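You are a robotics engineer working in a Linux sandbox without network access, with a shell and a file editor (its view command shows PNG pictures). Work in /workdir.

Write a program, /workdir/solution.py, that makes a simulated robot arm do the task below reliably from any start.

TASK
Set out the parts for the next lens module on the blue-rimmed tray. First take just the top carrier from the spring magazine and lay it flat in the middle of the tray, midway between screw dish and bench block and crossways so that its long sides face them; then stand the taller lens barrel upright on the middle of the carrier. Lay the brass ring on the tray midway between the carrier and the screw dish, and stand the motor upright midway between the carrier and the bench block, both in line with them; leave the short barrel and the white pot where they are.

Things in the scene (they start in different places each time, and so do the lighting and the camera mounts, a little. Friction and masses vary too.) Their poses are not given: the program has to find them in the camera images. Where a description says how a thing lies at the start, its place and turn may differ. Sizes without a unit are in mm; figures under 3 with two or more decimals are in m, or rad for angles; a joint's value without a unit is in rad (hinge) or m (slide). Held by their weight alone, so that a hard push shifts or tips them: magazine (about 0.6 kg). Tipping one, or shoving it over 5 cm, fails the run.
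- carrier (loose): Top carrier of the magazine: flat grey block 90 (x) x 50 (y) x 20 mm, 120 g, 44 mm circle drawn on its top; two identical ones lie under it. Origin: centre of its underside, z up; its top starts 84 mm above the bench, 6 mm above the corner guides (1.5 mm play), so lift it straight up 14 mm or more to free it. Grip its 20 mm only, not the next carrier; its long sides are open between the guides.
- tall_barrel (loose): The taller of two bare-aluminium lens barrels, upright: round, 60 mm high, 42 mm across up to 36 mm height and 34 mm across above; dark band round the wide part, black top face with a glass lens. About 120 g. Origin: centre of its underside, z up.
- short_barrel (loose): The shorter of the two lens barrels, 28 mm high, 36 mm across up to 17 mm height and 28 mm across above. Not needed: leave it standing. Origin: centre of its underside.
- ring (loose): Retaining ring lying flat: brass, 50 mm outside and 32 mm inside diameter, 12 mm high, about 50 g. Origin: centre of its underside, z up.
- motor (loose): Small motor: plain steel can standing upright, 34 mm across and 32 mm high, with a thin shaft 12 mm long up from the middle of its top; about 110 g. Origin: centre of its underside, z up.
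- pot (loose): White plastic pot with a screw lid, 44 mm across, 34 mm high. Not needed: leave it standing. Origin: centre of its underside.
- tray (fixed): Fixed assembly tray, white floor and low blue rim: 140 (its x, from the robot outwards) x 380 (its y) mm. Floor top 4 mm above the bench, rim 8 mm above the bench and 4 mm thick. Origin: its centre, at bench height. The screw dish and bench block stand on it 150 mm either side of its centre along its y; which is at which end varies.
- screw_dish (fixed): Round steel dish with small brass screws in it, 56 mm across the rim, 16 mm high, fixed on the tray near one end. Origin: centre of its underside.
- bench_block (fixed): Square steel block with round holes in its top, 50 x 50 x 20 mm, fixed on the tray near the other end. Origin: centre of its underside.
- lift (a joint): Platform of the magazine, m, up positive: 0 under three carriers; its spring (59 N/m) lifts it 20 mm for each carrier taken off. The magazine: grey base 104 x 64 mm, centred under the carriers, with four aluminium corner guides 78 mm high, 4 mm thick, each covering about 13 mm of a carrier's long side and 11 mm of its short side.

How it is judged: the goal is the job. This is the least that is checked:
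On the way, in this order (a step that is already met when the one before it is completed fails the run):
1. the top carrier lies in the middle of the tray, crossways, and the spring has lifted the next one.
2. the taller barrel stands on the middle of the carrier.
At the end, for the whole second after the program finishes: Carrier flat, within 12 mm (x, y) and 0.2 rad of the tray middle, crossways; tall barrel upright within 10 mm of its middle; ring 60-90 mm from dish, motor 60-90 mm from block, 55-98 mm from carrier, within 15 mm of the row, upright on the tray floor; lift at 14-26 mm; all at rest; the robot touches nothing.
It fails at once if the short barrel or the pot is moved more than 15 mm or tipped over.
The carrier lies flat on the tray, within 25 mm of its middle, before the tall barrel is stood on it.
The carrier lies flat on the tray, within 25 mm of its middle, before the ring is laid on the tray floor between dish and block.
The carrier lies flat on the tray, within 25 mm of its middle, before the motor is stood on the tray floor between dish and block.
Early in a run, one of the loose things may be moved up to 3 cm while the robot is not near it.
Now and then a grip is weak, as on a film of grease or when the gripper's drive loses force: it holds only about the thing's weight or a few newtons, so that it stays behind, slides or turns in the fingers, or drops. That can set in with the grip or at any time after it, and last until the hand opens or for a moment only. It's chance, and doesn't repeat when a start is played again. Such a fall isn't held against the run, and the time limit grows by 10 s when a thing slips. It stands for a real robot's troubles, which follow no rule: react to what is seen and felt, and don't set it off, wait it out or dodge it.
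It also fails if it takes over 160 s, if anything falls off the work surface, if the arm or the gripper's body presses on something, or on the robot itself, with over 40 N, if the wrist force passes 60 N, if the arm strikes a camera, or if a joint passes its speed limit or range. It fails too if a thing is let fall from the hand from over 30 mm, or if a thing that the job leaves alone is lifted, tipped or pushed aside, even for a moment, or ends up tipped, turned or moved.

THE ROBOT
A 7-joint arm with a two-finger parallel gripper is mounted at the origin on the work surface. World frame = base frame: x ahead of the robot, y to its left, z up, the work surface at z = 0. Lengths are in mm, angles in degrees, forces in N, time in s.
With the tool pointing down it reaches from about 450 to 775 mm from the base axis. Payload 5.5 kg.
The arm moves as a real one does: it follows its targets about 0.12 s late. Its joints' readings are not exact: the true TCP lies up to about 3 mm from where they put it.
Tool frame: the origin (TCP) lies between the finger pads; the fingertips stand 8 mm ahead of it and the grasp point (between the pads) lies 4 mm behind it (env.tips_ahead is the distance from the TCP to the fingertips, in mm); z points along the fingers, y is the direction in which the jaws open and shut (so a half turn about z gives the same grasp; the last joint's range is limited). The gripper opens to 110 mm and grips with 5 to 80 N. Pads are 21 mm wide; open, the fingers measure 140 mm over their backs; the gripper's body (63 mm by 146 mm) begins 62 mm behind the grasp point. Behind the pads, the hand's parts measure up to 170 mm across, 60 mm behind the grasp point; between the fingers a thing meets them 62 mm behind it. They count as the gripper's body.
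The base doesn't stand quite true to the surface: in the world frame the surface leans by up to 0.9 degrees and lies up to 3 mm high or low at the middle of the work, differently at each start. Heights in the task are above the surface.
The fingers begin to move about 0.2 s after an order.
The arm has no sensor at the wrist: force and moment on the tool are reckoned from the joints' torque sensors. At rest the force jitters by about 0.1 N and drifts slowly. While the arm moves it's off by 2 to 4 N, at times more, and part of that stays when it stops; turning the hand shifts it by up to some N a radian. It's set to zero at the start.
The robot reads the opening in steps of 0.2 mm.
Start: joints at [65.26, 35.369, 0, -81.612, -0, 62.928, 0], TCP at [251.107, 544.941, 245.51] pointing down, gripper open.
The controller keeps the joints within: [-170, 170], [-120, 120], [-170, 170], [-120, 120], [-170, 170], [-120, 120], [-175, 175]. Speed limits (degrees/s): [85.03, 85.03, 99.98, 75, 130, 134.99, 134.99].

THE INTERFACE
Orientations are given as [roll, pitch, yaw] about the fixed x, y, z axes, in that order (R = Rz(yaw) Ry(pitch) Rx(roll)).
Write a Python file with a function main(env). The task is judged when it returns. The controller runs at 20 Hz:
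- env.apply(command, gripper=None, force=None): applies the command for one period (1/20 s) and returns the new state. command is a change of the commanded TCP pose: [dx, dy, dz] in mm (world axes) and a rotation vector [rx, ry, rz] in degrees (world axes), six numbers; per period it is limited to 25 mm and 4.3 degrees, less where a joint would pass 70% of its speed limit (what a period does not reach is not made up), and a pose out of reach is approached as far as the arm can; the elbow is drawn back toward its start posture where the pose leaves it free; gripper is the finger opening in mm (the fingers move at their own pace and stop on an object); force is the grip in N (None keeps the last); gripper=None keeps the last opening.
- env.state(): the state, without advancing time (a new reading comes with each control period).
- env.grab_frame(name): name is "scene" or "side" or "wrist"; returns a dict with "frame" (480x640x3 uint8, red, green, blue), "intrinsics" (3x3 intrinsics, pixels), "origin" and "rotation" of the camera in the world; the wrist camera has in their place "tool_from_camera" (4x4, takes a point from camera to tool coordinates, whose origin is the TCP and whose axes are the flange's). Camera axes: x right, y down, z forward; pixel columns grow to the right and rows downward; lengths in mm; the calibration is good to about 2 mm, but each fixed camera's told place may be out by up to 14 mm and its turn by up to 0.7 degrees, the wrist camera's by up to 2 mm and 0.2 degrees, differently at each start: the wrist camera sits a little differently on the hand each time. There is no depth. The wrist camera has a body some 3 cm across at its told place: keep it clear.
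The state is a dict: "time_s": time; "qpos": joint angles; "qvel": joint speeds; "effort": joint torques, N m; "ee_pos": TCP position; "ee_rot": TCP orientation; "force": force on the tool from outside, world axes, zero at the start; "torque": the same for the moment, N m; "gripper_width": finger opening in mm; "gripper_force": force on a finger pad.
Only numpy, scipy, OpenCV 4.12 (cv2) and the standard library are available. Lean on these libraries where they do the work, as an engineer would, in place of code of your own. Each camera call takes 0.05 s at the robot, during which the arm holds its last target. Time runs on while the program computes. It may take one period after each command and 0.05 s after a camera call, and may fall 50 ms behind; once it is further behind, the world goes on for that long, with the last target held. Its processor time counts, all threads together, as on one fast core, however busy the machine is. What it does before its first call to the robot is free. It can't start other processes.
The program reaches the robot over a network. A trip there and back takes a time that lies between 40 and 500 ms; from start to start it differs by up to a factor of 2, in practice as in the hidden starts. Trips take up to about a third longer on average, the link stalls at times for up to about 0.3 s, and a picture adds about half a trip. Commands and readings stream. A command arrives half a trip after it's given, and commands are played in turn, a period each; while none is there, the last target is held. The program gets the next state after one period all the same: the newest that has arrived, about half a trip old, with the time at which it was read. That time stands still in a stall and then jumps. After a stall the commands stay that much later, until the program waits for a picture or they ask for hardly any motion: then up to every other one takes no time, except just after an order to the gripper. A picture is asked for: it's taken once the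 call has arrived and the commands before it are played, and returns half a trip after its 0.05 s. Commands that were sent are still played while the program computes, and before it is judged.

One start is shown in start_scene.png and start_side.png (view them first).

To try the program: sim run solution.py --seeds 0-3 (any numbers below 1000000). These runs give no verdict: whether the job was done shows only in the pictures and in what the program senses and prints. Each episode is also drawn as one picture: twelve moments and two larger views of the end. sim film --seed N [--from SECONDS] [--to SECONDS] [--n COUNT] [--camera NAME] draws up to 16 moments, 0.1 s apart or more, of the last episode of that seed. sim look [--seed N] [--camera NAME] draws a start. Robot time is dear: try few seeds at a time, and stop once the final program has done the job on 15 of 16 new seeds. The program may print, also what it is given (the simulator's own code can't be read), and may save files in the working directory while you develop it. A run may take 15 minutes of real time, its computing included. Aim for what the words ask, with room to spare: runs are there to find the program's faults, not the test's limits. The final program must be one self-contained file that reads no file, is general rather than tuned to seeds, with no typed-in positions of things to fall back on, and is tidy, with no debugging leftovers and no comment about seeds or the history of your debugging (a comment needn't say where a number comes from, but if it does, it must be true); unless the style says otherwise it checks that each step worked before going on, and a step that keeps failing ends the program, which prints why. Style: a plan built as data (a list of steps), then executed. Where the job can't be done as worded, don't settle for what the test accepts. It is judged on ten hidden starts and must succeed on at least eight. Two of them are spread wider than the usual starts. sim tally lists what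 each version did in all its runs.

View /workdir/start_scene.png

View /workdir/start_side.png

```bash
cd /workdir; ls -la; sim --help; sim run --help; sim look --help; nproc; python3 -V
```

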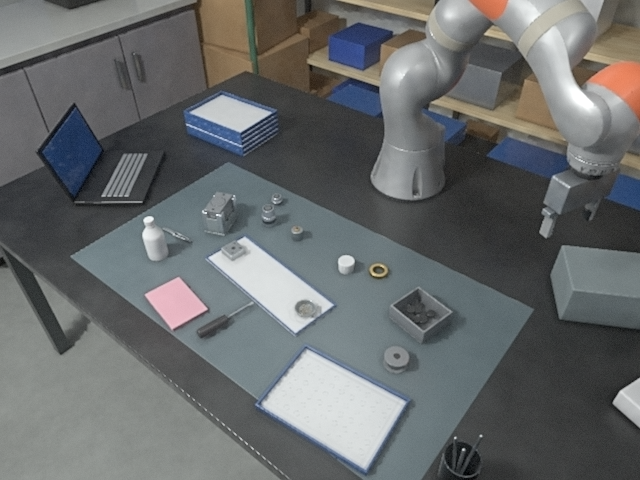

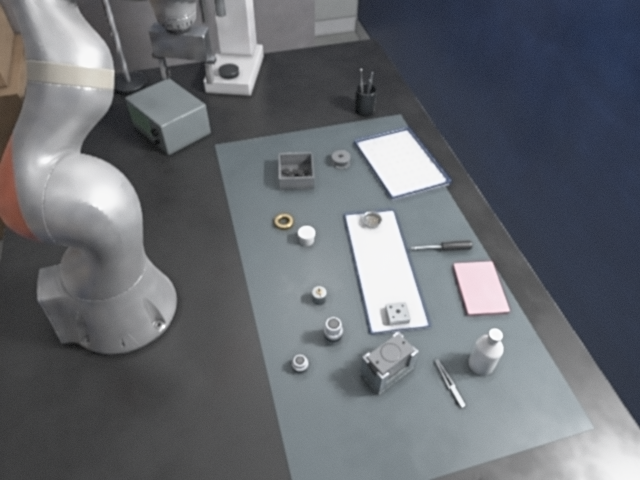

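```text
total 804
drwxr-xr-x  3 agent agent   4096 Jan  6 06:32 .
drwxr-xr-x 23 root  root    4096 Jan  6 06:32 ..
drwxr-xr-x  2 agent agent   4096 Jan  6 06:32 pics
-rw-r--r--  1 agent agent 438020 Jan  1  1970 start_scene.png
-rw-r--r--  1 agent agent 371978 Jan  1  1970 start_side.png
usage: sim [-h] {run,look,film,tally} ...

positional arguments:
  {run,look,film,tally}

options:
  -h, --help            show this help message and exit
usage: sim run [-h] [--seeds SEEDS] [--film] program

positional arguments:
  program

options:
  -h, --help     show this help message and exit
  --seeds SEEDS
  --film
usage: sim look [-h] [--seed SEED] [--camera CAMERA]

options:
  -h, --help       show this help message and exit
  --seed SEED
  --camera CAMERA
4
Python 3.13.15
```

```bash
cd /workdir; for s in 1 2 3 4 5 6; do sim look --seed $s; done; sim look --seed 1 --camera wrist; ls pics; python3 -c "import cv2,scipy,numpy;print(cv2.__version__,scipy.__version__,numpy.__version__)"; pip list 2>/dev/null
```

```text
picture: /workdir/pics/look_1.png
picture: /workdir/pics/look_2.png
picture: /workdir/pics/look_3.png
picture: /workdir/pics/look_4.png
picture: /workdir/pics/look_5.png
picture: /workdir/pics/look_6.png
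picture: /workdir/pics/look_7.png
look_1.png
look_2.png
look_3.png
look_4.png
look_5.png
look_6.png
look_7.png
4.12.0 1.16.1 2.3.5
```

```bash
cd /workdir; python3 -c "
import cv2,numpy as np
I=[cv2.imread(f'pics/look_{i}.png') for i in range(1,8)]
print([i.shape for i in I])
cv2.imwrite('m.png',np.vstack([np.hstack(I[0:2]),np.hstack(I[2:4]),np.hstack(I[4:6])]))"
```

View /workdir/m.png

View /workdir/pics/look_7.png

```text
[(480, 640, 3), (480, 640, 3), (480, 640, 3), (480, 640, 3), (480, 640, 3), (480, 640, 3), (480, 640, 3)]
```

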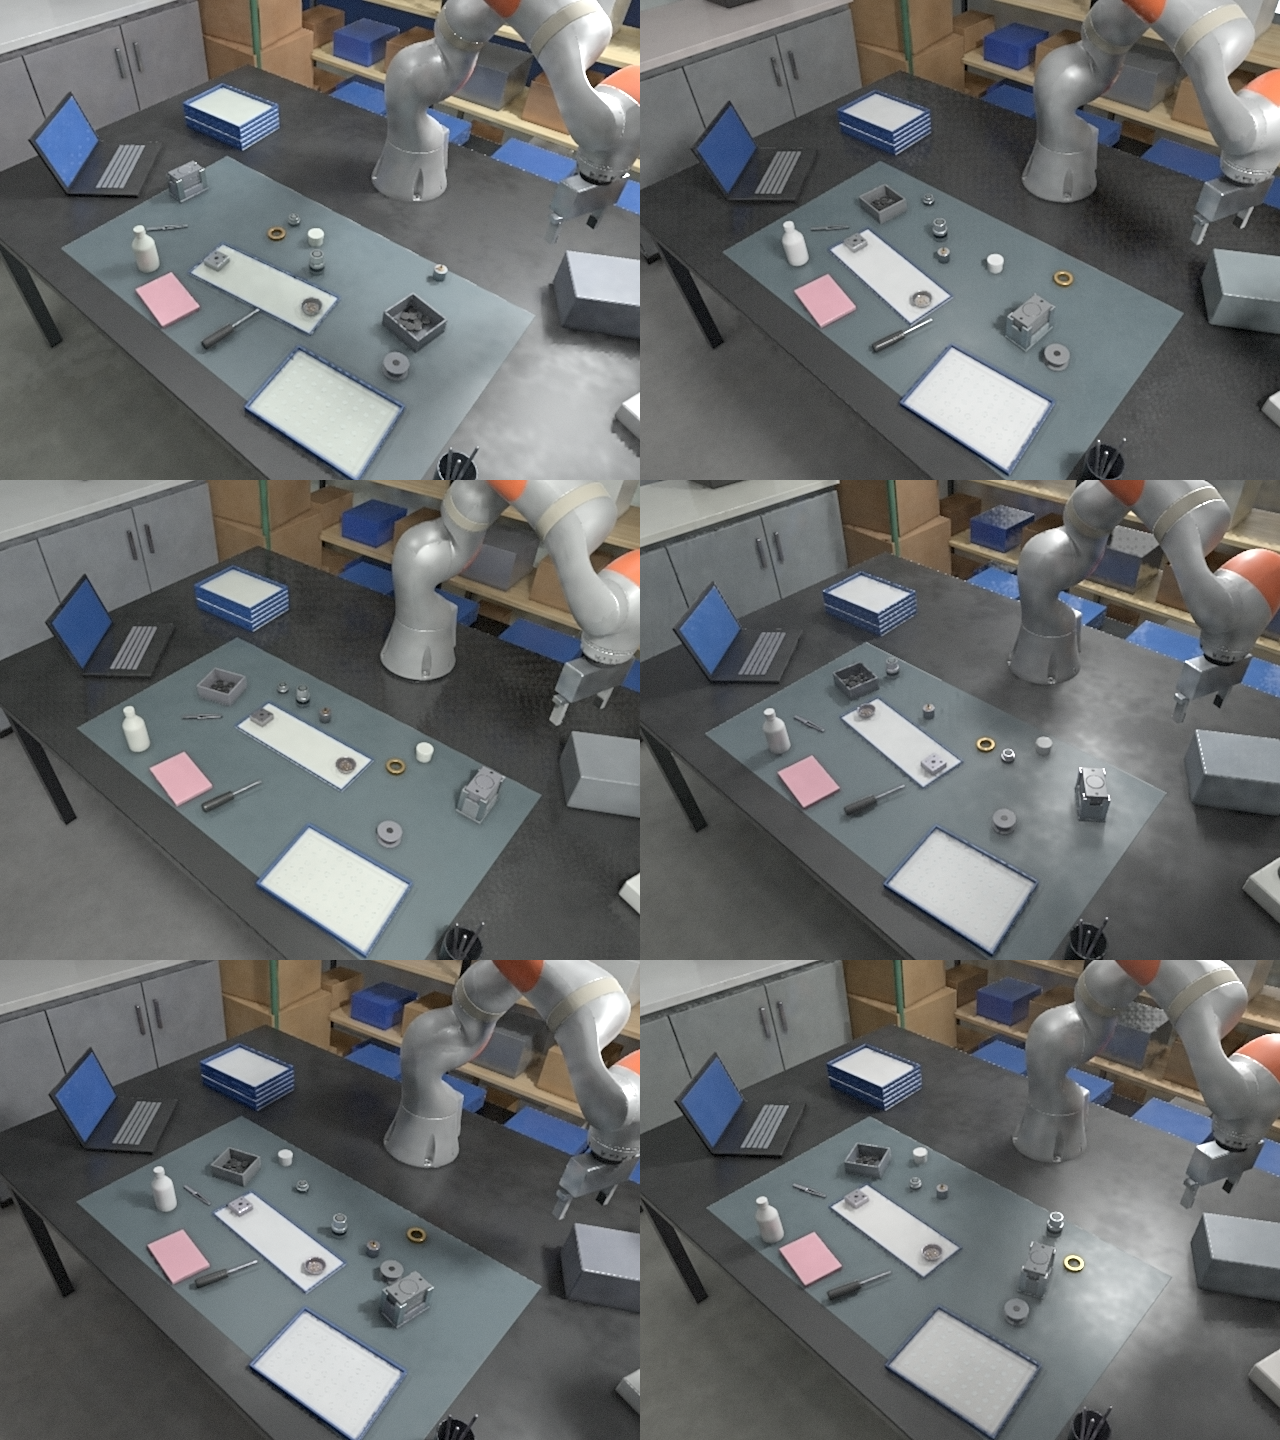

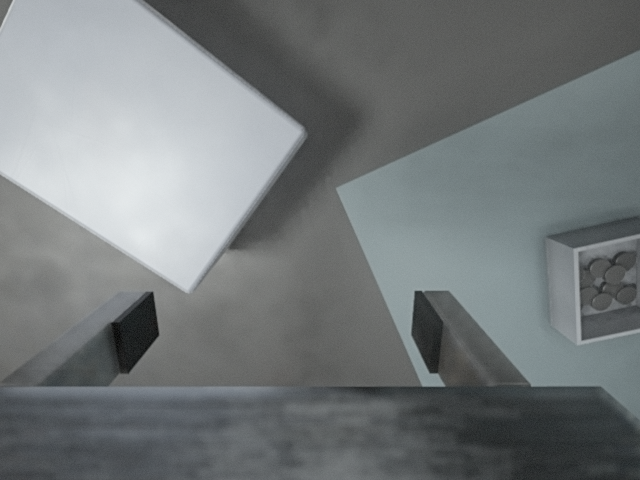

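```bash
cd /workdir; mkdir -p data; cat > survey.py <<'E'
import numpy as np, pickle, time, os
from scipy.spatial.transform import Rotation as Ro
def main(env):
    np.set_printoptions(precision=3,suppress=True)
    s=env.state(); print(s, env.tips_ahead, [a for a in dir(env) if not a.startswith('_')])
    rec=[]
    for n in ('scene','side','wrist'):
        f=env.grab_frame(n); print(n,{k:v for k,v in f.items() if k!='frame'}, env.state()['time_s']); rec.append((n,f,env.state()))
    p=np.array(s['ee_pos'],float); R=Ro.from_euler('xyz',s['ee_rot'],degrees=True); R0=R
    a0=np.degrees(np.arctan2(p[1],p[0]))
    def go(q,Rq,n):
        nonlocal p,R
        d=q-p; w=(Rq*R.inv()).as_rotvec(degrees=True)
        u=np.linspace(0,1,n+1); u=np.diff(u**3*(10-15*u+6*u*u))
        for k in u: s=env.apply(np.r_[d*k,w*k])
        p,R=q,Rq
        for i in range(14):
            s=env.apply(np.zeros(6)); 
        print(s['time_s'],q,s['ee_pos'],s['ee_rot'],s['qpos'],s['force'])
    for a in (45,25,5,-15,-35):
        go(np.array([560*np.cos(np.radians(a)),560*np.sin(np.radians(a)),280]),Ro.from_euler('z',a-a0,degrees=True)*R0,30)
        rec.append(('wrist',env.grab_frame('wrist'),env.state()))
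    for a in (-35,-15,5,25):
        go(np.array([540*np.cos(np.radians(a)),540*np.sin(np.radians(a)),150]),Ro.from_euler('z',a-a0,degrees=True)*R0,30)
        rec.append(('wrist',env.grab_frame('wrist'),env.state()))
    pickle.dump(rec,open('data/s%d.pk'%len(os.listdir('data')),'wb'))
E
time sim run survey.py --seeds 0
```

```text
seed 0: ran (23.9 s)
  peaks (forces smoothed over 0.04 s; joint_speed as a share of its limit): {'wrist_N': 3.01, 'joint_speed': 0.25}
  printed:
    {'time_s': 0.0, 'qpos': array([ 65.26 ,  35.369,   0.001, -81.612,  -0.   ,  62.927,   0.001]), 'qvel': array([-0.034, -0.028, -0.036, -0.008,  0.032,  0.062,  0.013]), 'effort': array([ -0.264, -60.476,  -0.626,  24.556,  -0.65 ,   0.039,   0.023]), 'ee_pos': array([251.107, 544.947, 245.513]), 'ee_rot': array([ 180.   ,    0.092, -114.74 ]), 'force': array([0., 0., 0.]), 'torque': array([-0.003, -0.002, -0.004]), 'gripper_force': 0.0, 'gripper_width': 110.594} 8.0 ['Unreachable', 'apply', 'grab_frame', 'state', 'tips_ahead']
    scene {'intrinsics': array([[528.733,   0.   , 314.043],
           [  0.   , 528.733, 244.976],
           [  0.   ,   0.   ,   1.   ]]), 'origin': array([1282.767,  686.814, 1033.129]), 'rotation': array([-132.79 ,   -1.185,  131.386])} 0.15
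    side {'intrinsics': array([[530.079,   0.   , 326.542],
           [  0.   , 530.079, 237.732],
           [  0.   ,   0.   ,   1.   ]]), 'origin': array([ 239.531, -797.723, 1025.945]), 'rotation': array([-138.968,    0.277,  -18.744])} 0.3833
    wrist {'intrinsics': array([[353.429,   0.   , 316.818],
           [  0.   , 353.429, 241.081],
           [  0.   ,   0.   ,   1.   ]]), 'tool_from_camera': array([[  -0.   ,    0.96 ,    0.28 ,  -71.934],
           [  -1.   ,    0.   ,   -0.001,  -11.601],
           [  -0.001,   -0.28 ,    0.96 , -130.233],
           [   0.   ,    0.   ,    0.   ,    1.   ]])} 0.5667
    2.7833 [395.98 395.98 280.  ] [395.979 395.974 279.996] [-180.       0.091 -135.   ] [ 48.366  28.417  -4.717 -87.455   2.493  64.14   -1.869] [ 0.73   0.419 -1.764]
    5.2333 [507.532 236.666 280.   ] [507.527 236.66  279.994] [ 180.      0.09 -155.  ] [ 29.903  28.491  -6.874 -87.454   3.639  64.182  -2.726] [ 2.577 -1.736 -0.5  ]
    7.6417 [557.869  48.807 280.   ] [557.872  48.803 280.   ] [ 180.       0.091 -175.   ] [ 10.606  28.535  -7.863 -87.453   4.165  64.206  -3.12 ] [ 4.589 -3.23  -0.7  ]
    10.0417 [ 540.918 -144.939  280.   ] [ 540.914 -144.947  279.99 ] [180.      0.09  164.999] [ -9.028  28.561  -8.379 -87.454   4.44   64.22   -3.326] [ 5.168 -7.222 -1.096]
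    12.475 [ 458.725 -321.203  280.   ] [ 458.725 -321.208  279.997] [-180.       0.091  145.   ] [-28.942  28.567  -8.499 -87.453   4.504  64.223  -3.374] [ 6.269 -8.745 -1.176]
    14.8667 [ 442.342 -309.731  150.   ] [ 442.338 -309.74   149.997] [180.      0.091 145.   ] [-32.493  36.199  -3.409 -97.006   2.763  46.785  -2.134] [ 4.344 -9.565  0.151]
    17.2833 [ 521.6   -139.762  150.   ] [ 521.597 -139.767  149.998] [-180.       0.091  165.   ] [-16.628  36.173   2.213 -97.006  -1.793  46.764   1.385] [ 5.145 -7.103 -1.381]
    19.7333 [537.945  47.064 150.   ] [537.946  47.057 149.999] [-180.       0.092 -175.   ] [  1.453  36.243   4.822 -97.006  -3.909  46.823   3.018] [ 4.774 -3.916 -0.824]
    22.15 [489.406 228.214 150.   ] [489.408 228.212 150.001] [-180.       0.092 -155.   ] [ 20.585  36.291   6.005 -97.006  -4.869  46.864   3.759] [ 4.186 -2.002 -1.902]
seed 0 drawn, picture: /workdir/pics/film_1_0.png
1 run

real	0m16.480s
user	0m0.030s
sys	0m0.008s
```

```bash
cd /workdir; ls data; python3 -c "
import cv2,numpy as np,pickle
r=pickle.load(open('data/s0.pk','rb'))
I=[x[1]['frame'][...,::-1] for x in r[3:]]
cv2.imwrite('m.png',np.vstack([np.hstack(I[i:i+3]) for i in (0,3,6)]))"
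```

View /workdir/m.png

View /workdir/pics/film_1_0.png

```text
s0.pk
```

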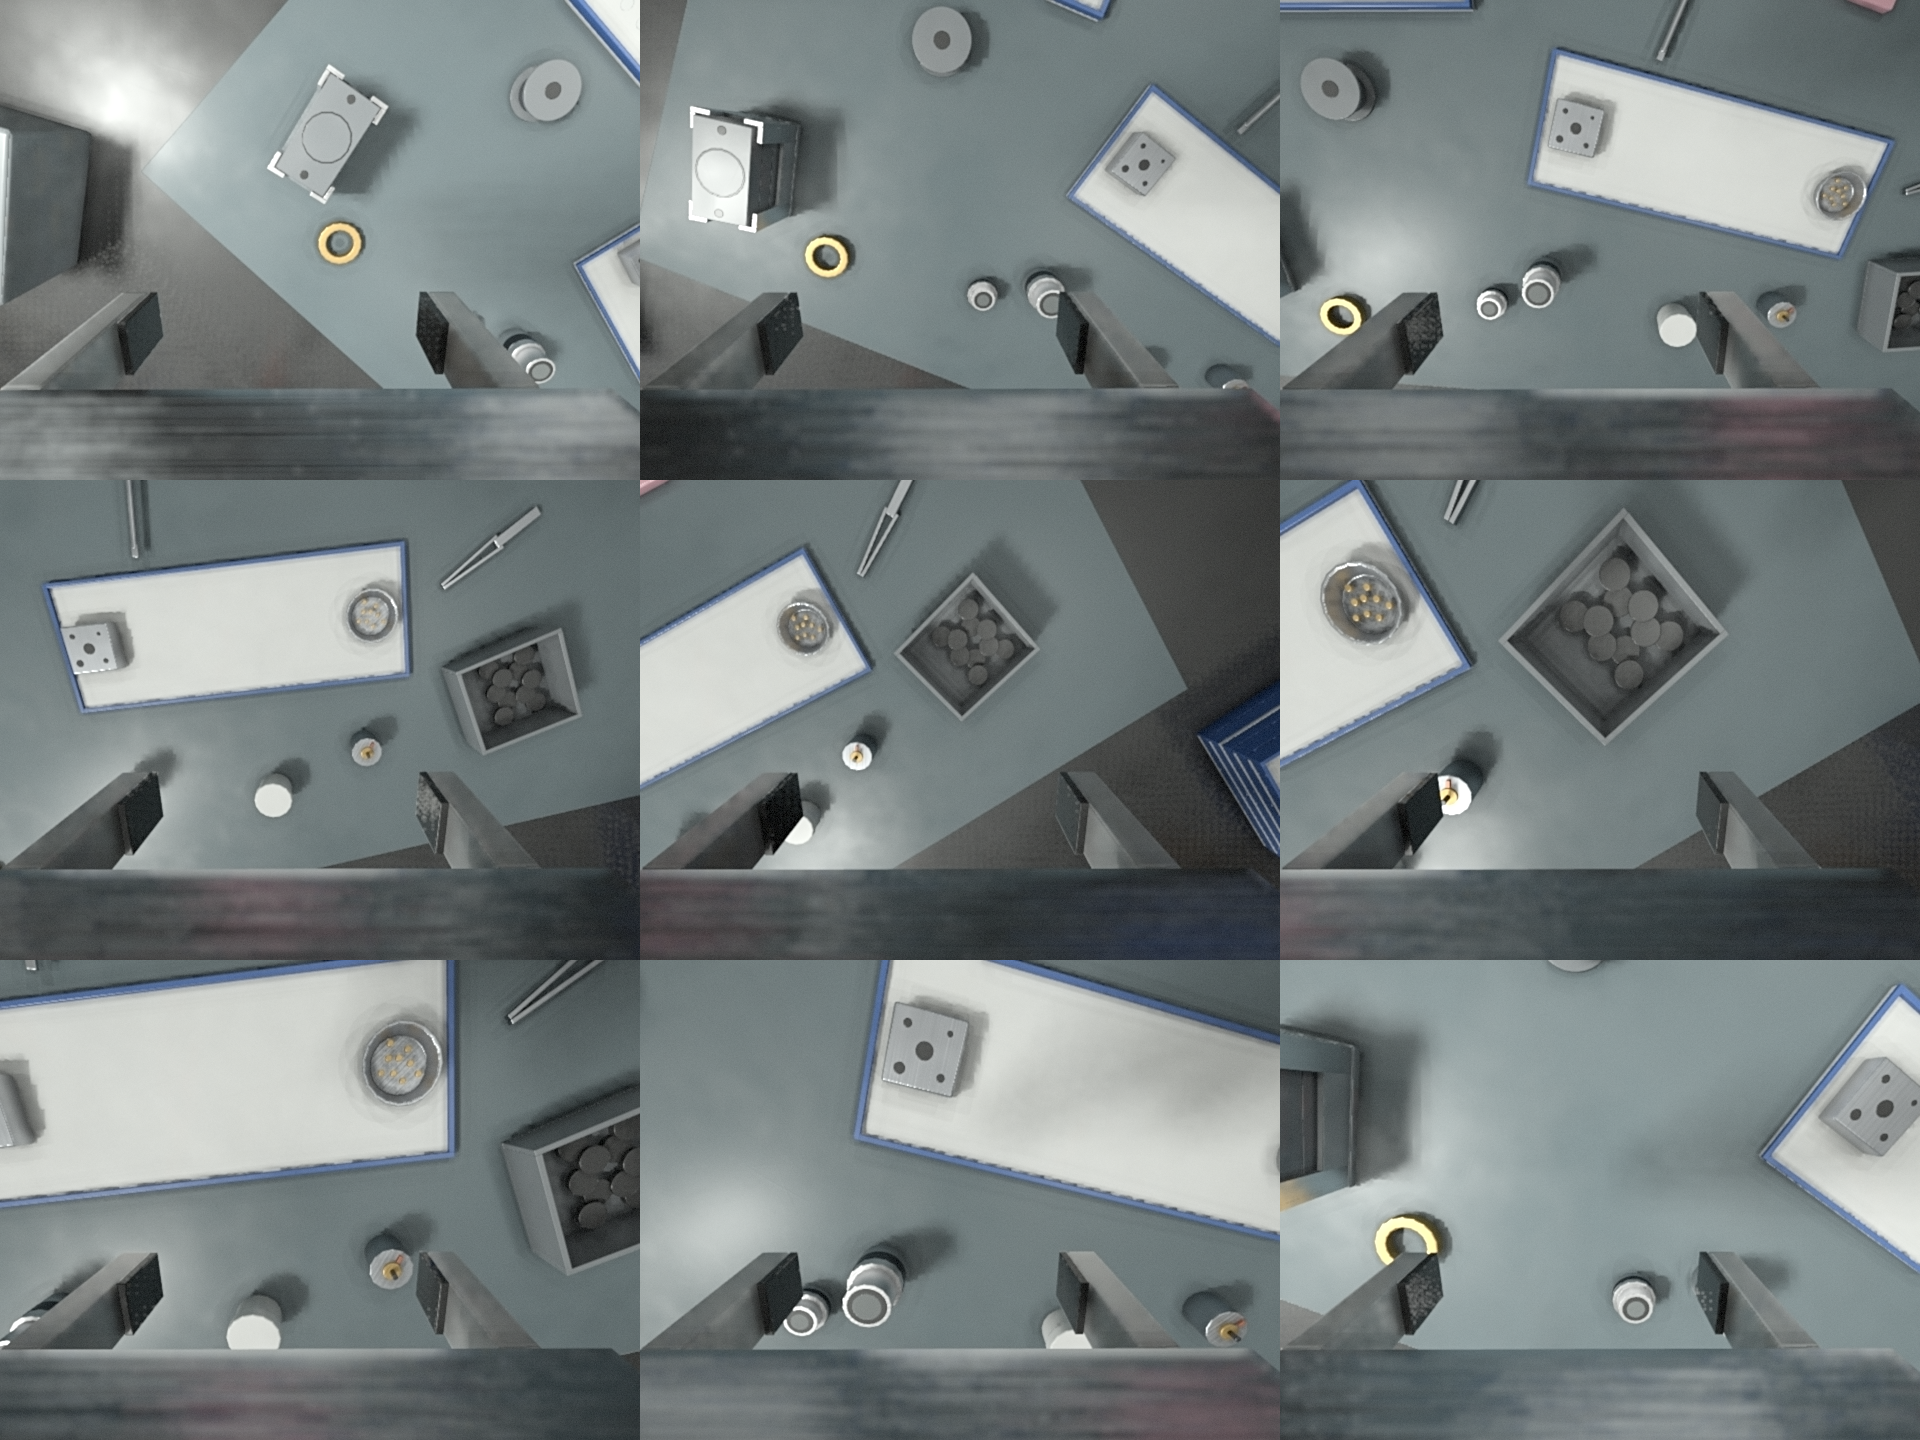

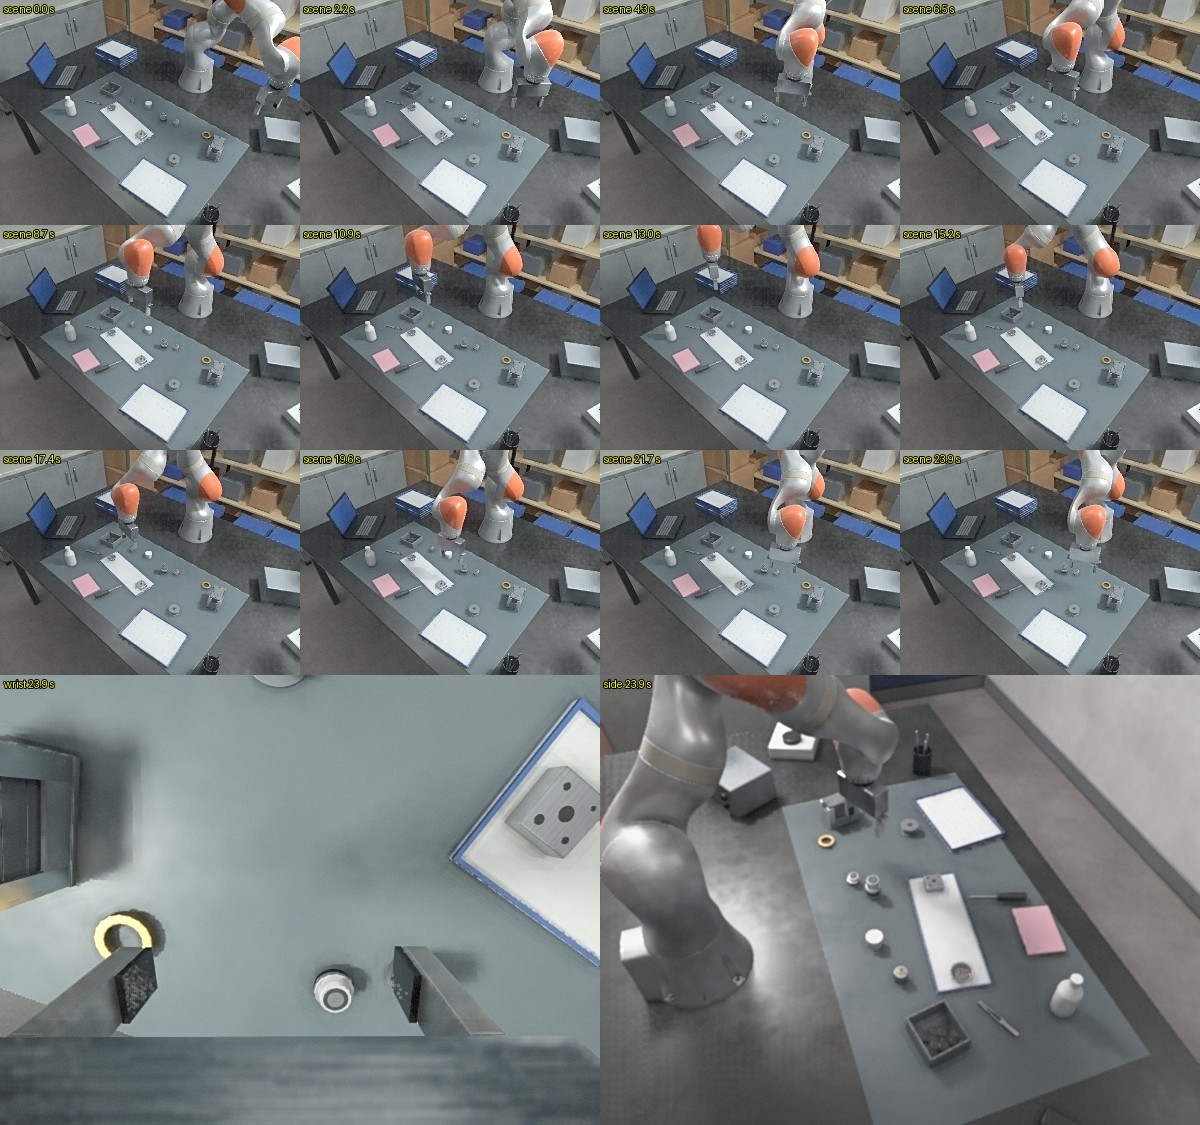

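```bash
cd /workdir; mv data/s0.pk old0.pk; cat > survey.py <<'E'
import numpy as np, pickle, time, os
from scipy.spatial.transform import Rotation as Ro
def main(env):
    np.set_printoptions(precision=2,suppress=True)
    s=env.state()
    rec=[]
    for n in ('scene','side'):
        f=env.grab_frame(n); rec.append((n,f,env.state()))
    p=np.array(s['ee_pos'],float); R=Ro.from_euler('xyz',s['ee_rot'],degrees=True)
    def go(q,Rq,n):
        nonlocal p,R
        d=q-p; w=(Rq*R.inv()).as_rotvec(degrees=True)
        u=np.linspace(0,1,n+1); u=np.diff(.5-.5*np.cos(np.pi*u))
        for k in u: s=env.apply(np.r_[d*k,w*k])
        p,R=q,Rq
        for i in range(6):
            s=env.apply(np.zeros(6)); 
    for i,a in enumerate((51,34,17,0,-17,-34,-51)):
        r=(510,590)[i%2]
        go(np.array([r*np.cos(np.radians(a)),r*np.sin(np.radians(a)),310]),Ro.from_euler('xyz',[180,0,a+180],degrees=True),20)
        t=env.state()['time_s']
        rec.append(('wrist',env.grab_frame('wrist'),env.state())); s=env.state()
        print(round(t,2),round(s['time_s'],2),s['ee_pos']-p,abs(s['qvel']).max().round(2),end=' | ')
    print(rec[-1][1]['tool_from_camera'][:3].ravel(),rec[-1][1]['intrinsics'].ravel())
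    pickle.dump(rec,open('data/s%d.pk'%abs(rec[0][1]['origin'][0]*1000),'wb'))
E
time sim run survey.py --seeds 1-8; ls data
```

```text
seed 1: ran (12.22 s)
  peaks (forces smoothed over 0.04 s; joint_speed as a share of its limit): {'wrist_N': 2.16, 'joint_speed': 0.33}
  printed:
    1.63 1.87 [-0.    0.01  0.  ] 0.69 | 3.16 3.38 [0.   0.   0.01] 1.2 | 4.67 4.88 [ 0.01 -0.    0.  ] 1.79 | 6.17 6.38 [-0.    0.    0.01] 1.84 | 7.66 7.88 [0.01 0.   0.  ] 2.15 | 9.18 9.38 [-0.  0.  0.] 2.02 | 10.68 10.88 [0.01 0.   0.  ] 2.34 | [  -0.      0.96    0.28  -71.93   -1.      0.     -0.    -11.6    -0.
       -0.28    0.96 -130.24] [353.43   0.   316.82   0.   353.43 241.08   0.     0.     1.  ]
seed 2: ran (12.38 s)
  peaks (forces smoothed over 0.04 s; joint_speed as a share of its limit): {'wrist_N': 2.44, 'joint_speed': 0.33}
  printed:
    1.73 1.93 [ 0.    0.01 -0.  ] 0.79 | 3.22 3.45 [ 0.01 -0.01  0.  ] 0.97 | 4.74 4.95 [0.01 0.   0.  ] 1.76 | 6.25 6.46 [0. 0. 0.] 2.01 | 7.77 7.96 [0.02 0.   0.01] 2.47 | 9.27 9.47 [-0.   -0.01 -0.  ] 2.33 | 10.78 11.03 [ 0.01 -0.   -0.  ] 2.01 | [  -0.      0.96    0.28  -71.93   -1.      0.     -0.    -11.6    -0.
       -0.28    0.96 -130.24] [353.43   0.   316.82   0.   353.43 241.08   0.     0.     1.  ]
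seed 3: ran (12.27 s)
  peaks (forces smoothed over 0.04 s; joint_speed as a share of its limit): {'wrist_N': 2.18, 'joint_speed': 0.33}
  printed:
    1.64 1.86 [-0.    0.01 -0.  ] 0.65 | 3.15 3.36 [ 0.01 -0.01 -0.  ] 1.44 | 4.64 4.87 [ 0.01 -0.    0.  ] 1.54 | 6.17 6.36 [-0.   -0.01 -0.  ] 2.35 | 7.67 7.9 [ 0.01 -0.01  0.  ] 2.19 | 9.2 9.42 [ 0.   -0.    0.01] 2.04 | 10.71 10.93 [ 0. -0.  0.] 2.05 | [  -0.      0.96    0.28  -71.93   -1.      0.     -0.    -11.6    -0.
       -0.28    0.96 -130.23] [353.43   0.   316.82   0.   353.43 241.08   0.     0.     1.  ]
seed 4: ran (12.99 s)
  peaks (forces smoothed over 0.04 s; joint_speed as a share of its limit): {'wrist_N': 4.47, 'joint_speed': 0.33}
  printed:
    1.74 2.03 [ 0. -0. -0.] 0.51 | 3.32 3.59 [ 0.   -0.01 -0.  ] 1.11 | 4.89 5.31 [ 0. -0. -0.] 1.22 | 6.61 6.88 [-0.   -0.02  0.  ] 1.58 | 8.18 8.47 [ 0.01 -0.01  0.  ] 1.06 | 9.77 10.06 [-0.01 -0.01 -0.01] 1.17 | 11.35 11.63 [ 0.   -0.01 -0.  ] 1.36 | [  -0.      0.96    0.28  -71.94   -1.      0.     -0.    -11.6    -0.
       -0.28    0.96 -130.24] [353.43   0.   316.82   0.   353.43 241.08   0.     0.     1.  ]
seed 5: ran (13.37 s)
  peaks (forces smoothed over 0.04 s; joint_speed as a share of its limit): {'wrist_N': 4.71, 'joint_speed': 0.33}
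  printed:
    1.98 2.3 [ 0. -0.  0.] 0.45 | 3.61 3.89 [0.01 0.   0.  ] 0.94 | 5.19 5.5 [ 0.01 -0.01  0.  ] 1.07 | 6.8 7.1 [ 0.   -0.01  0.  ] 1.1 | 8.39 8.69 [ 0. -0.  0.] 1.29 | 9.97 10.38 [-0.    0.   -0.01] 1.53 | 11.68 11.99 [ 0.   -0.01  0.01] 1.18 | [  -0.      0.96    0.28  -71.93   -1.      0.     -0.    -11.6    -0.
       -0.28    0.96 -130.24] [353.43   0.   316.82   0.   353.43 241.08   0.     0.     1.  ]
seed 6: ran (12.88 s)
  peaks (forces smoothed over 0.04 s; joint_speed as a share of its limit): {'wrist_N': 4.77, 'joint_speed': 0.33}
  printed:
    1.7 2.14 [-0.    0.01 -0.  ] 0.63 | 3.43 3.7 [-0.    0.01  0.  ] 1.04 | 4.99 5.24 [-0.  0.  0.] 1.33 | 6.55 6.8 [-0.01  0.   -0.  ] 1.39 | 8.1 8.32 [ 0.    0.01 -0.  ] 2.2 | 9.63 9.92 [-0.01 -0.   -0.  ] 1.0 | 11.21 11.53 [ 0.    0.01 -0.  ] 1.79 | [  -0.      0.96    0.28  -71.93   -1.      0.     -0.    -11.6    -0.
       -0.28    0.96 -130.23] [353.43   0.   316.82   0.   353.43 241.08   0.     0.     1.  ]
seed 7: ran (12.66 s)
  peaks (forces smoothed over 0.04 s; joint_speed as a share of its limit): {'wrist_N': 3.24, 'joint_speed': 0.33}
  printed:
    1.68 2.03 [0. 0. 0.] 0.63 | 3.34 3.59 [ 0.  0. -0.] 1.07 | 4.9 5.12 [0. 0. 0.] 1.6 | 6.42 6.66 [-0.  0.  0.] 1.83 | 7.97 8.22 [0.   0.   0.01] 1.49 | 9.51 9.73 [-0.01  0.    0.  ] 2.32 | 11.06 11.31 [-0.01 -0.    0.01] 1.56 | [  -0.      0.96    0.28  -71.93   -1.      0.     -0.    -11.6    -0.
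       -0.28    0.96 -130.24] [353.43   0.   316.82   0.   353.43 241.08   0.     0.     1.  ]
seed 8: ran (13.23 s)
  peaks (forces smoothed over 0.04 s; joint_speed as a share of its limit): {'wrist_N': 3.31, 'joint_speed': 0.33}
  printed:
    1.76 2.03 [-0.    0.01 -0.  ] 0.55 | 3.33 3.77 [-0.  0.  0.] 1.01 | 5.07 5.37 [ 0. -0.  0.] 1.03 | 6.67 6.95 [-0.01 -0.01 -0.01] 1.22 | 8.25 8.53 [-0. -0.  0.] 1.46 | 9.82 10.1 [-0.01 -0.01 -0.01] 2.07 | 11.41 11.86 [-0.01  0.   -0.  ] 2.07 | [  -0.      0.96    0.28  -71.93   -1.      0.     -0.    -11.6    -0.
       -0.28    0.96 -130.24] [353.43   0.   316.82   0.   353.43 241.08   0.     0.     1.  ]
seed 1 drawn, picture: /workdir/pics/film_9_1.png
seed 2 drawn, picture: /workdir/pics/film_9_2.png
seed 3 drawn, picture: /workdir/pics/film_9_3.png
seed 4 drawn, picture: /workdir/pics/film_9_4.png
seed 5 drawn, picture: /workdir/pics/film_9_5.png
seed 6 drawn, picture: /workdir/pics/film_9_6.png
seed 7 drawn, picture: /workdir/pics/film_9_7.png
seed 8 drawn, picture: /workdir/pics/film_9_8.png
8 run
s1267646.pk
s1286012.pk
s1292921.pk
s1296573.pk
s1296884.pk
s1300831.pk
s1306667.pk
s1325493.pk

real	0m26.858s
user	0m0.032s
sys	0m0.000s
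```

```bash
cd /workdir; cat > v1.py <<'E'
import cv2,numpy as np,pickle,glob
from scipy.spatial.transform import Rotation as Ro
F=sorted(glob.glob('data/*.pk'))
M=[];C=[]
for fn in F:
    r=pickle.load(open(fn,'rb'))
    X,Y=np.meshgrid(np.arange(950,150,-1.5),np.arange(700,-700,-1.5),indexing='ij')
    P=np.stack([X,Y,0*X+10],-1); best=np.full(X.shape,1e9); out=np.zeros(X.shape+(3,),np.uint8)
    for n,f,s in r[2:]:
        T=np.eye(4);T[:3,:3]=Ro.from_euler('xyz',s['ee_rot'],degrees=True).as_matrix();T[:3,3]=s['ee_pos'];T=T@f['tool_from_camera']
        c=(P-T[:3,3])@T[:3,:3]@f['intrinsics'].T;uv=(c[...,:2]/c[...,2:]).astype('f')
        ok=(uv[...,0]>0)&(uv[...,0]<639)&(uv[...,1]>0)&((uv[...,1]<285)|((uv[...,1]<380)&(uv[...,0]>170)&(uv[...,0]<405)))
        d=np.where(ok,np.hypot(X-T[0,3],Y-T[1,3]),2e9);m=d<best;best[m]=d[m]
        out[m]=cv2.remap(f['frame'],uv,None,1)[m]
    M.append(out[...,::-1])
    C.append(r[5][1]['frame'][270:400,80:500,::-1])
cv2.imwrite('m.png',np.vstack([np.hstack(M[i:i+2]) for i in range(0,8,2)]))
cv2.imwrite('c.png',cv2.resize(np.vstack([np.hstack(C[i:i+2]) for i in range(0,8,2)]),None,fx=2,fy=2))
E
python3 v1.py
```

View /workdir/m.png

View /workdir/c.png

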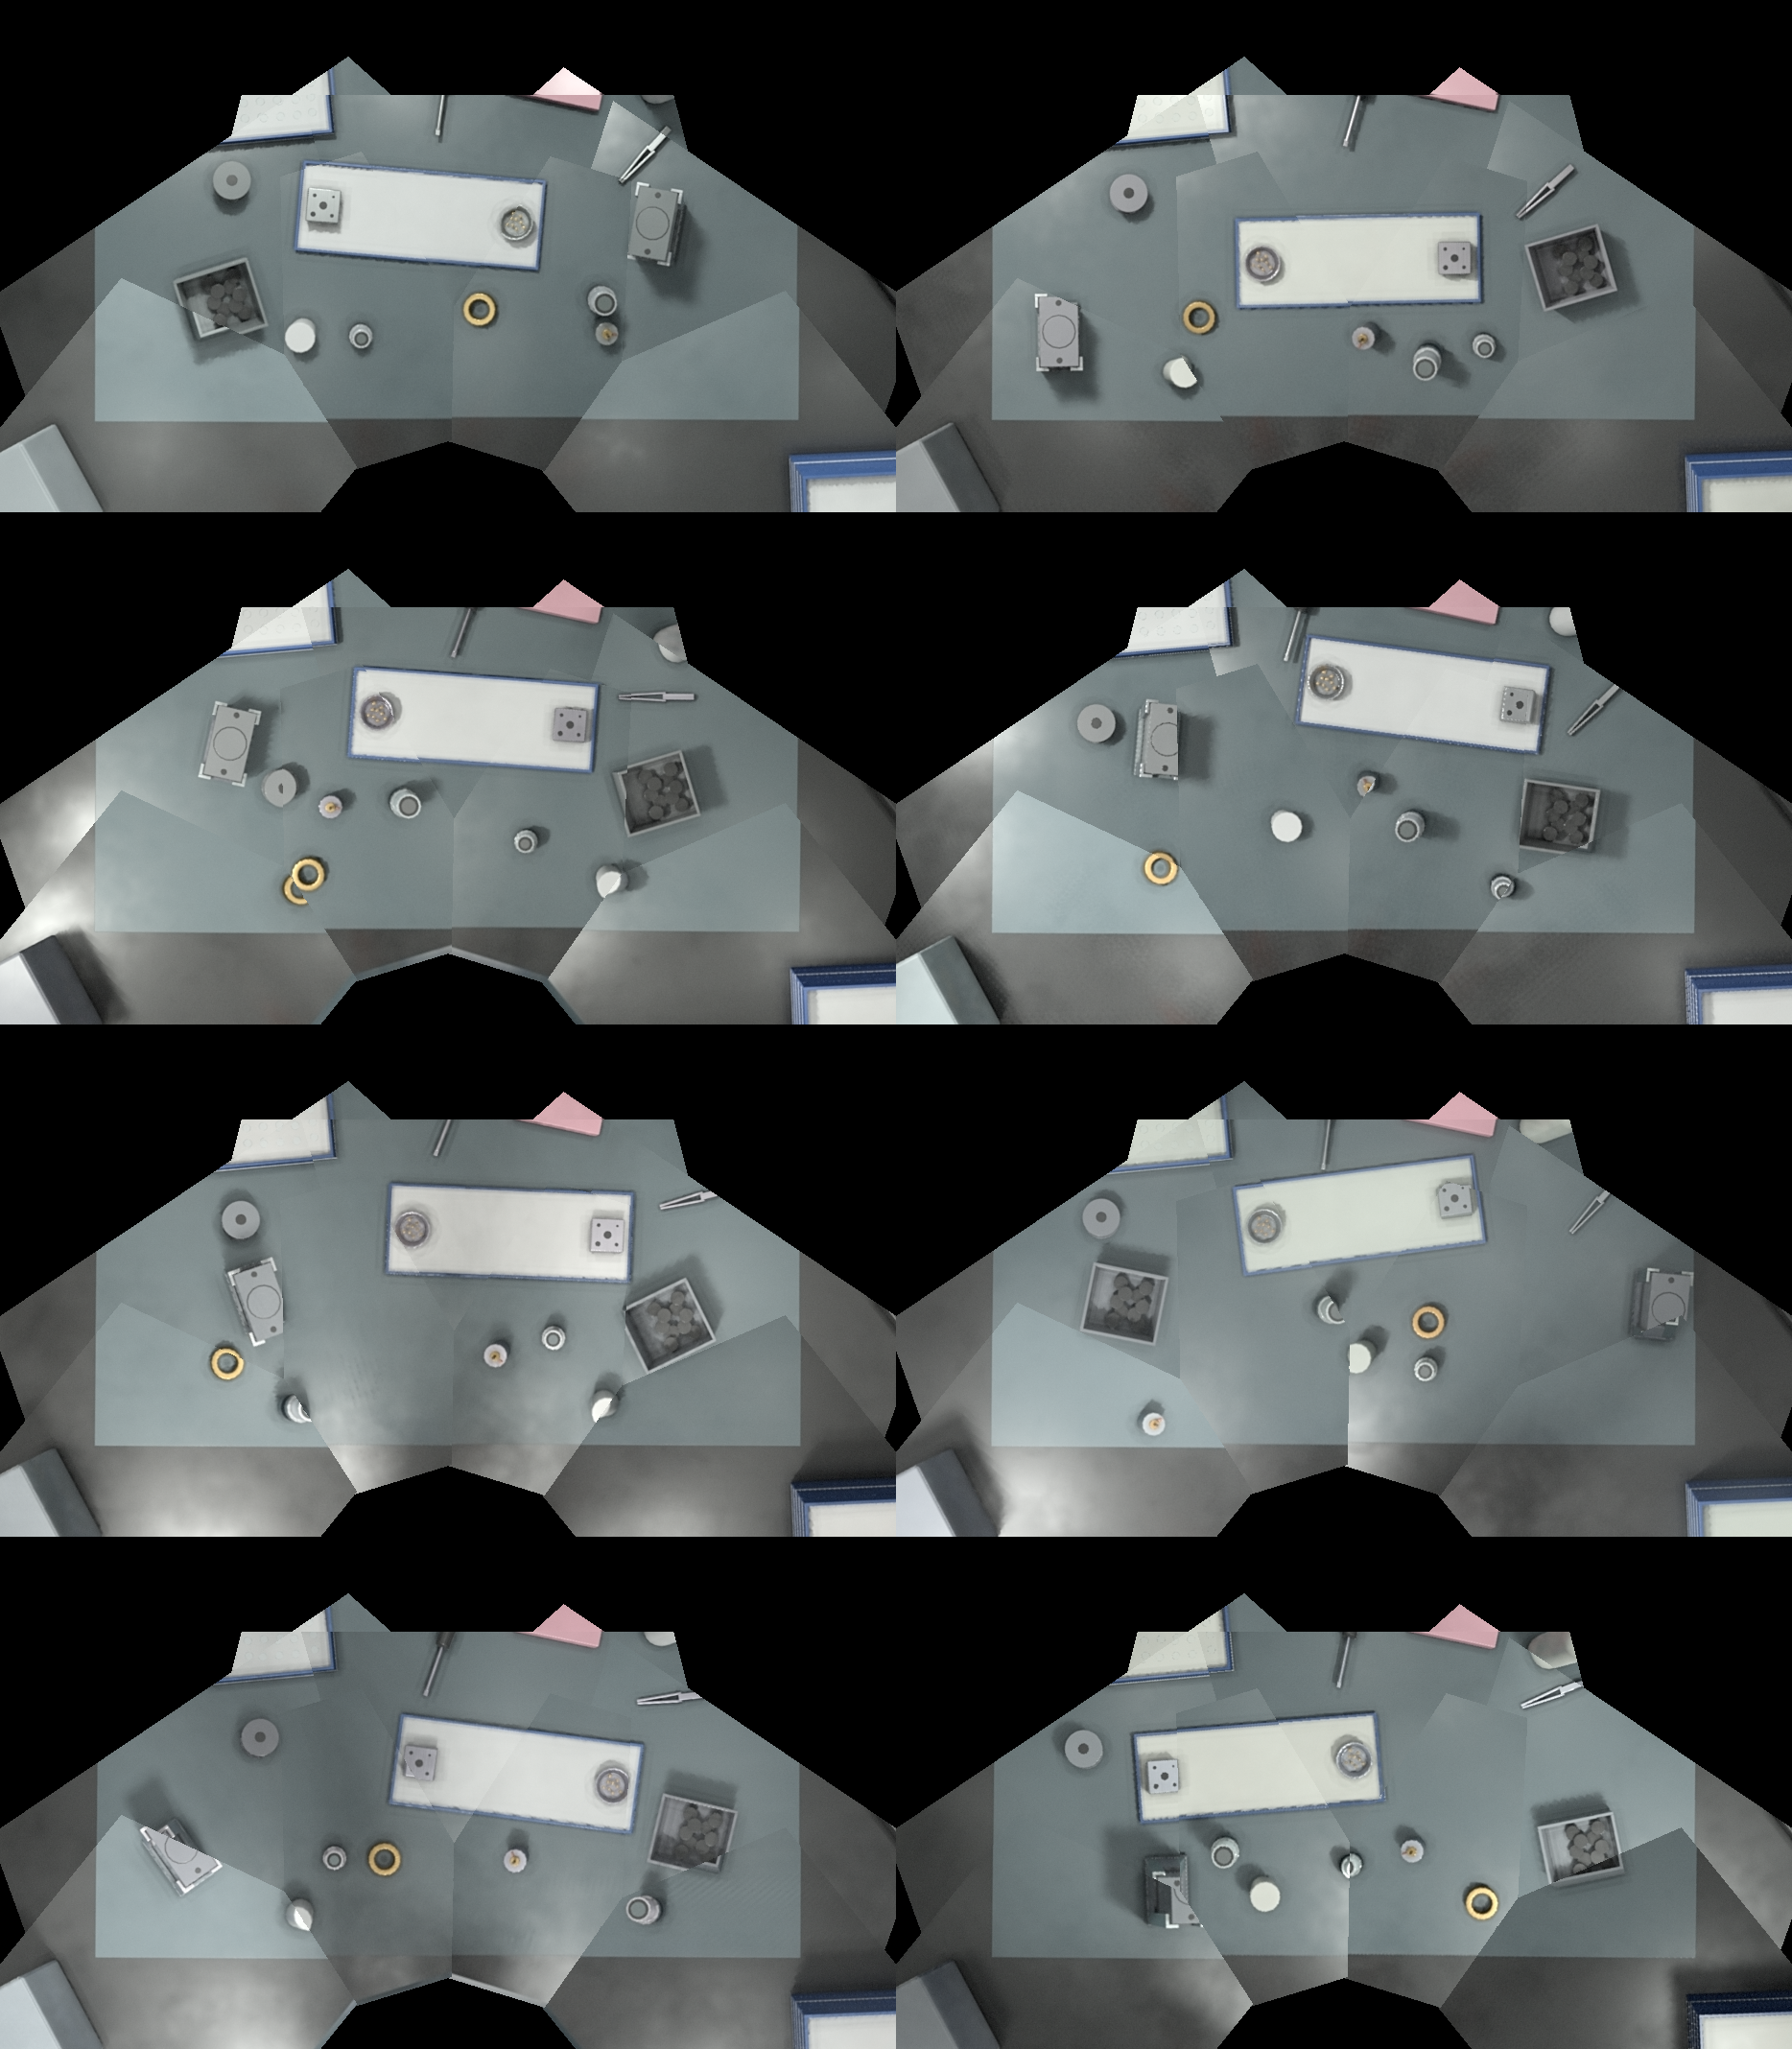

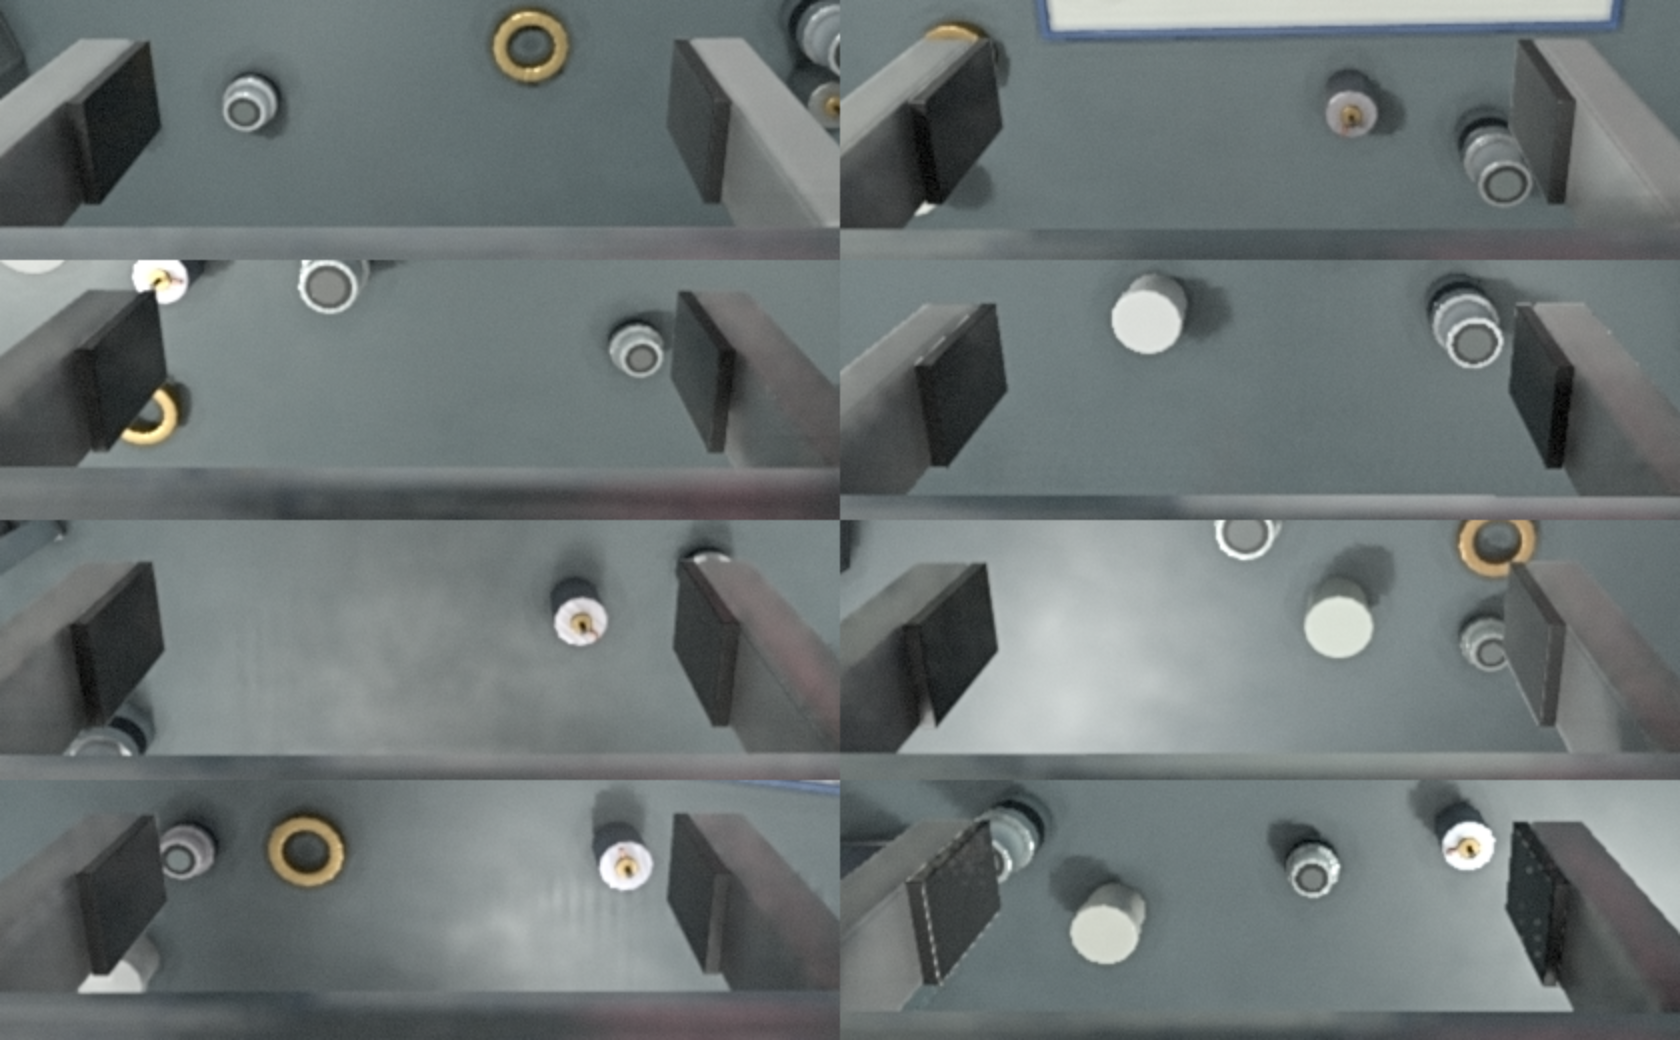

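```bash
cd /workdir; cat > v2.py <<'E'
import cv2,numpy as np,pickle
r=pickle.load(open('old0.pk','rb'))[3:]
def c(i,x,y,h=45): return cv2.resize(r[i][1]['frame'][y-h:y+h,x-h:x+h,::-1],(450,450),interpolation=cv2.INTER_CUBIC)
cv2.imwrite('m.png',np.vstack([np.hstack([c(7,232,330),c(8,355,340),c(6,390,305),c(6,255,355)]),np.hstack([c(0,328,135,75),c(1,95,170,75),c(6,400,102),c(7,288,90,55)])]))
E
python3 v2.py
```

View /workdir/m.png

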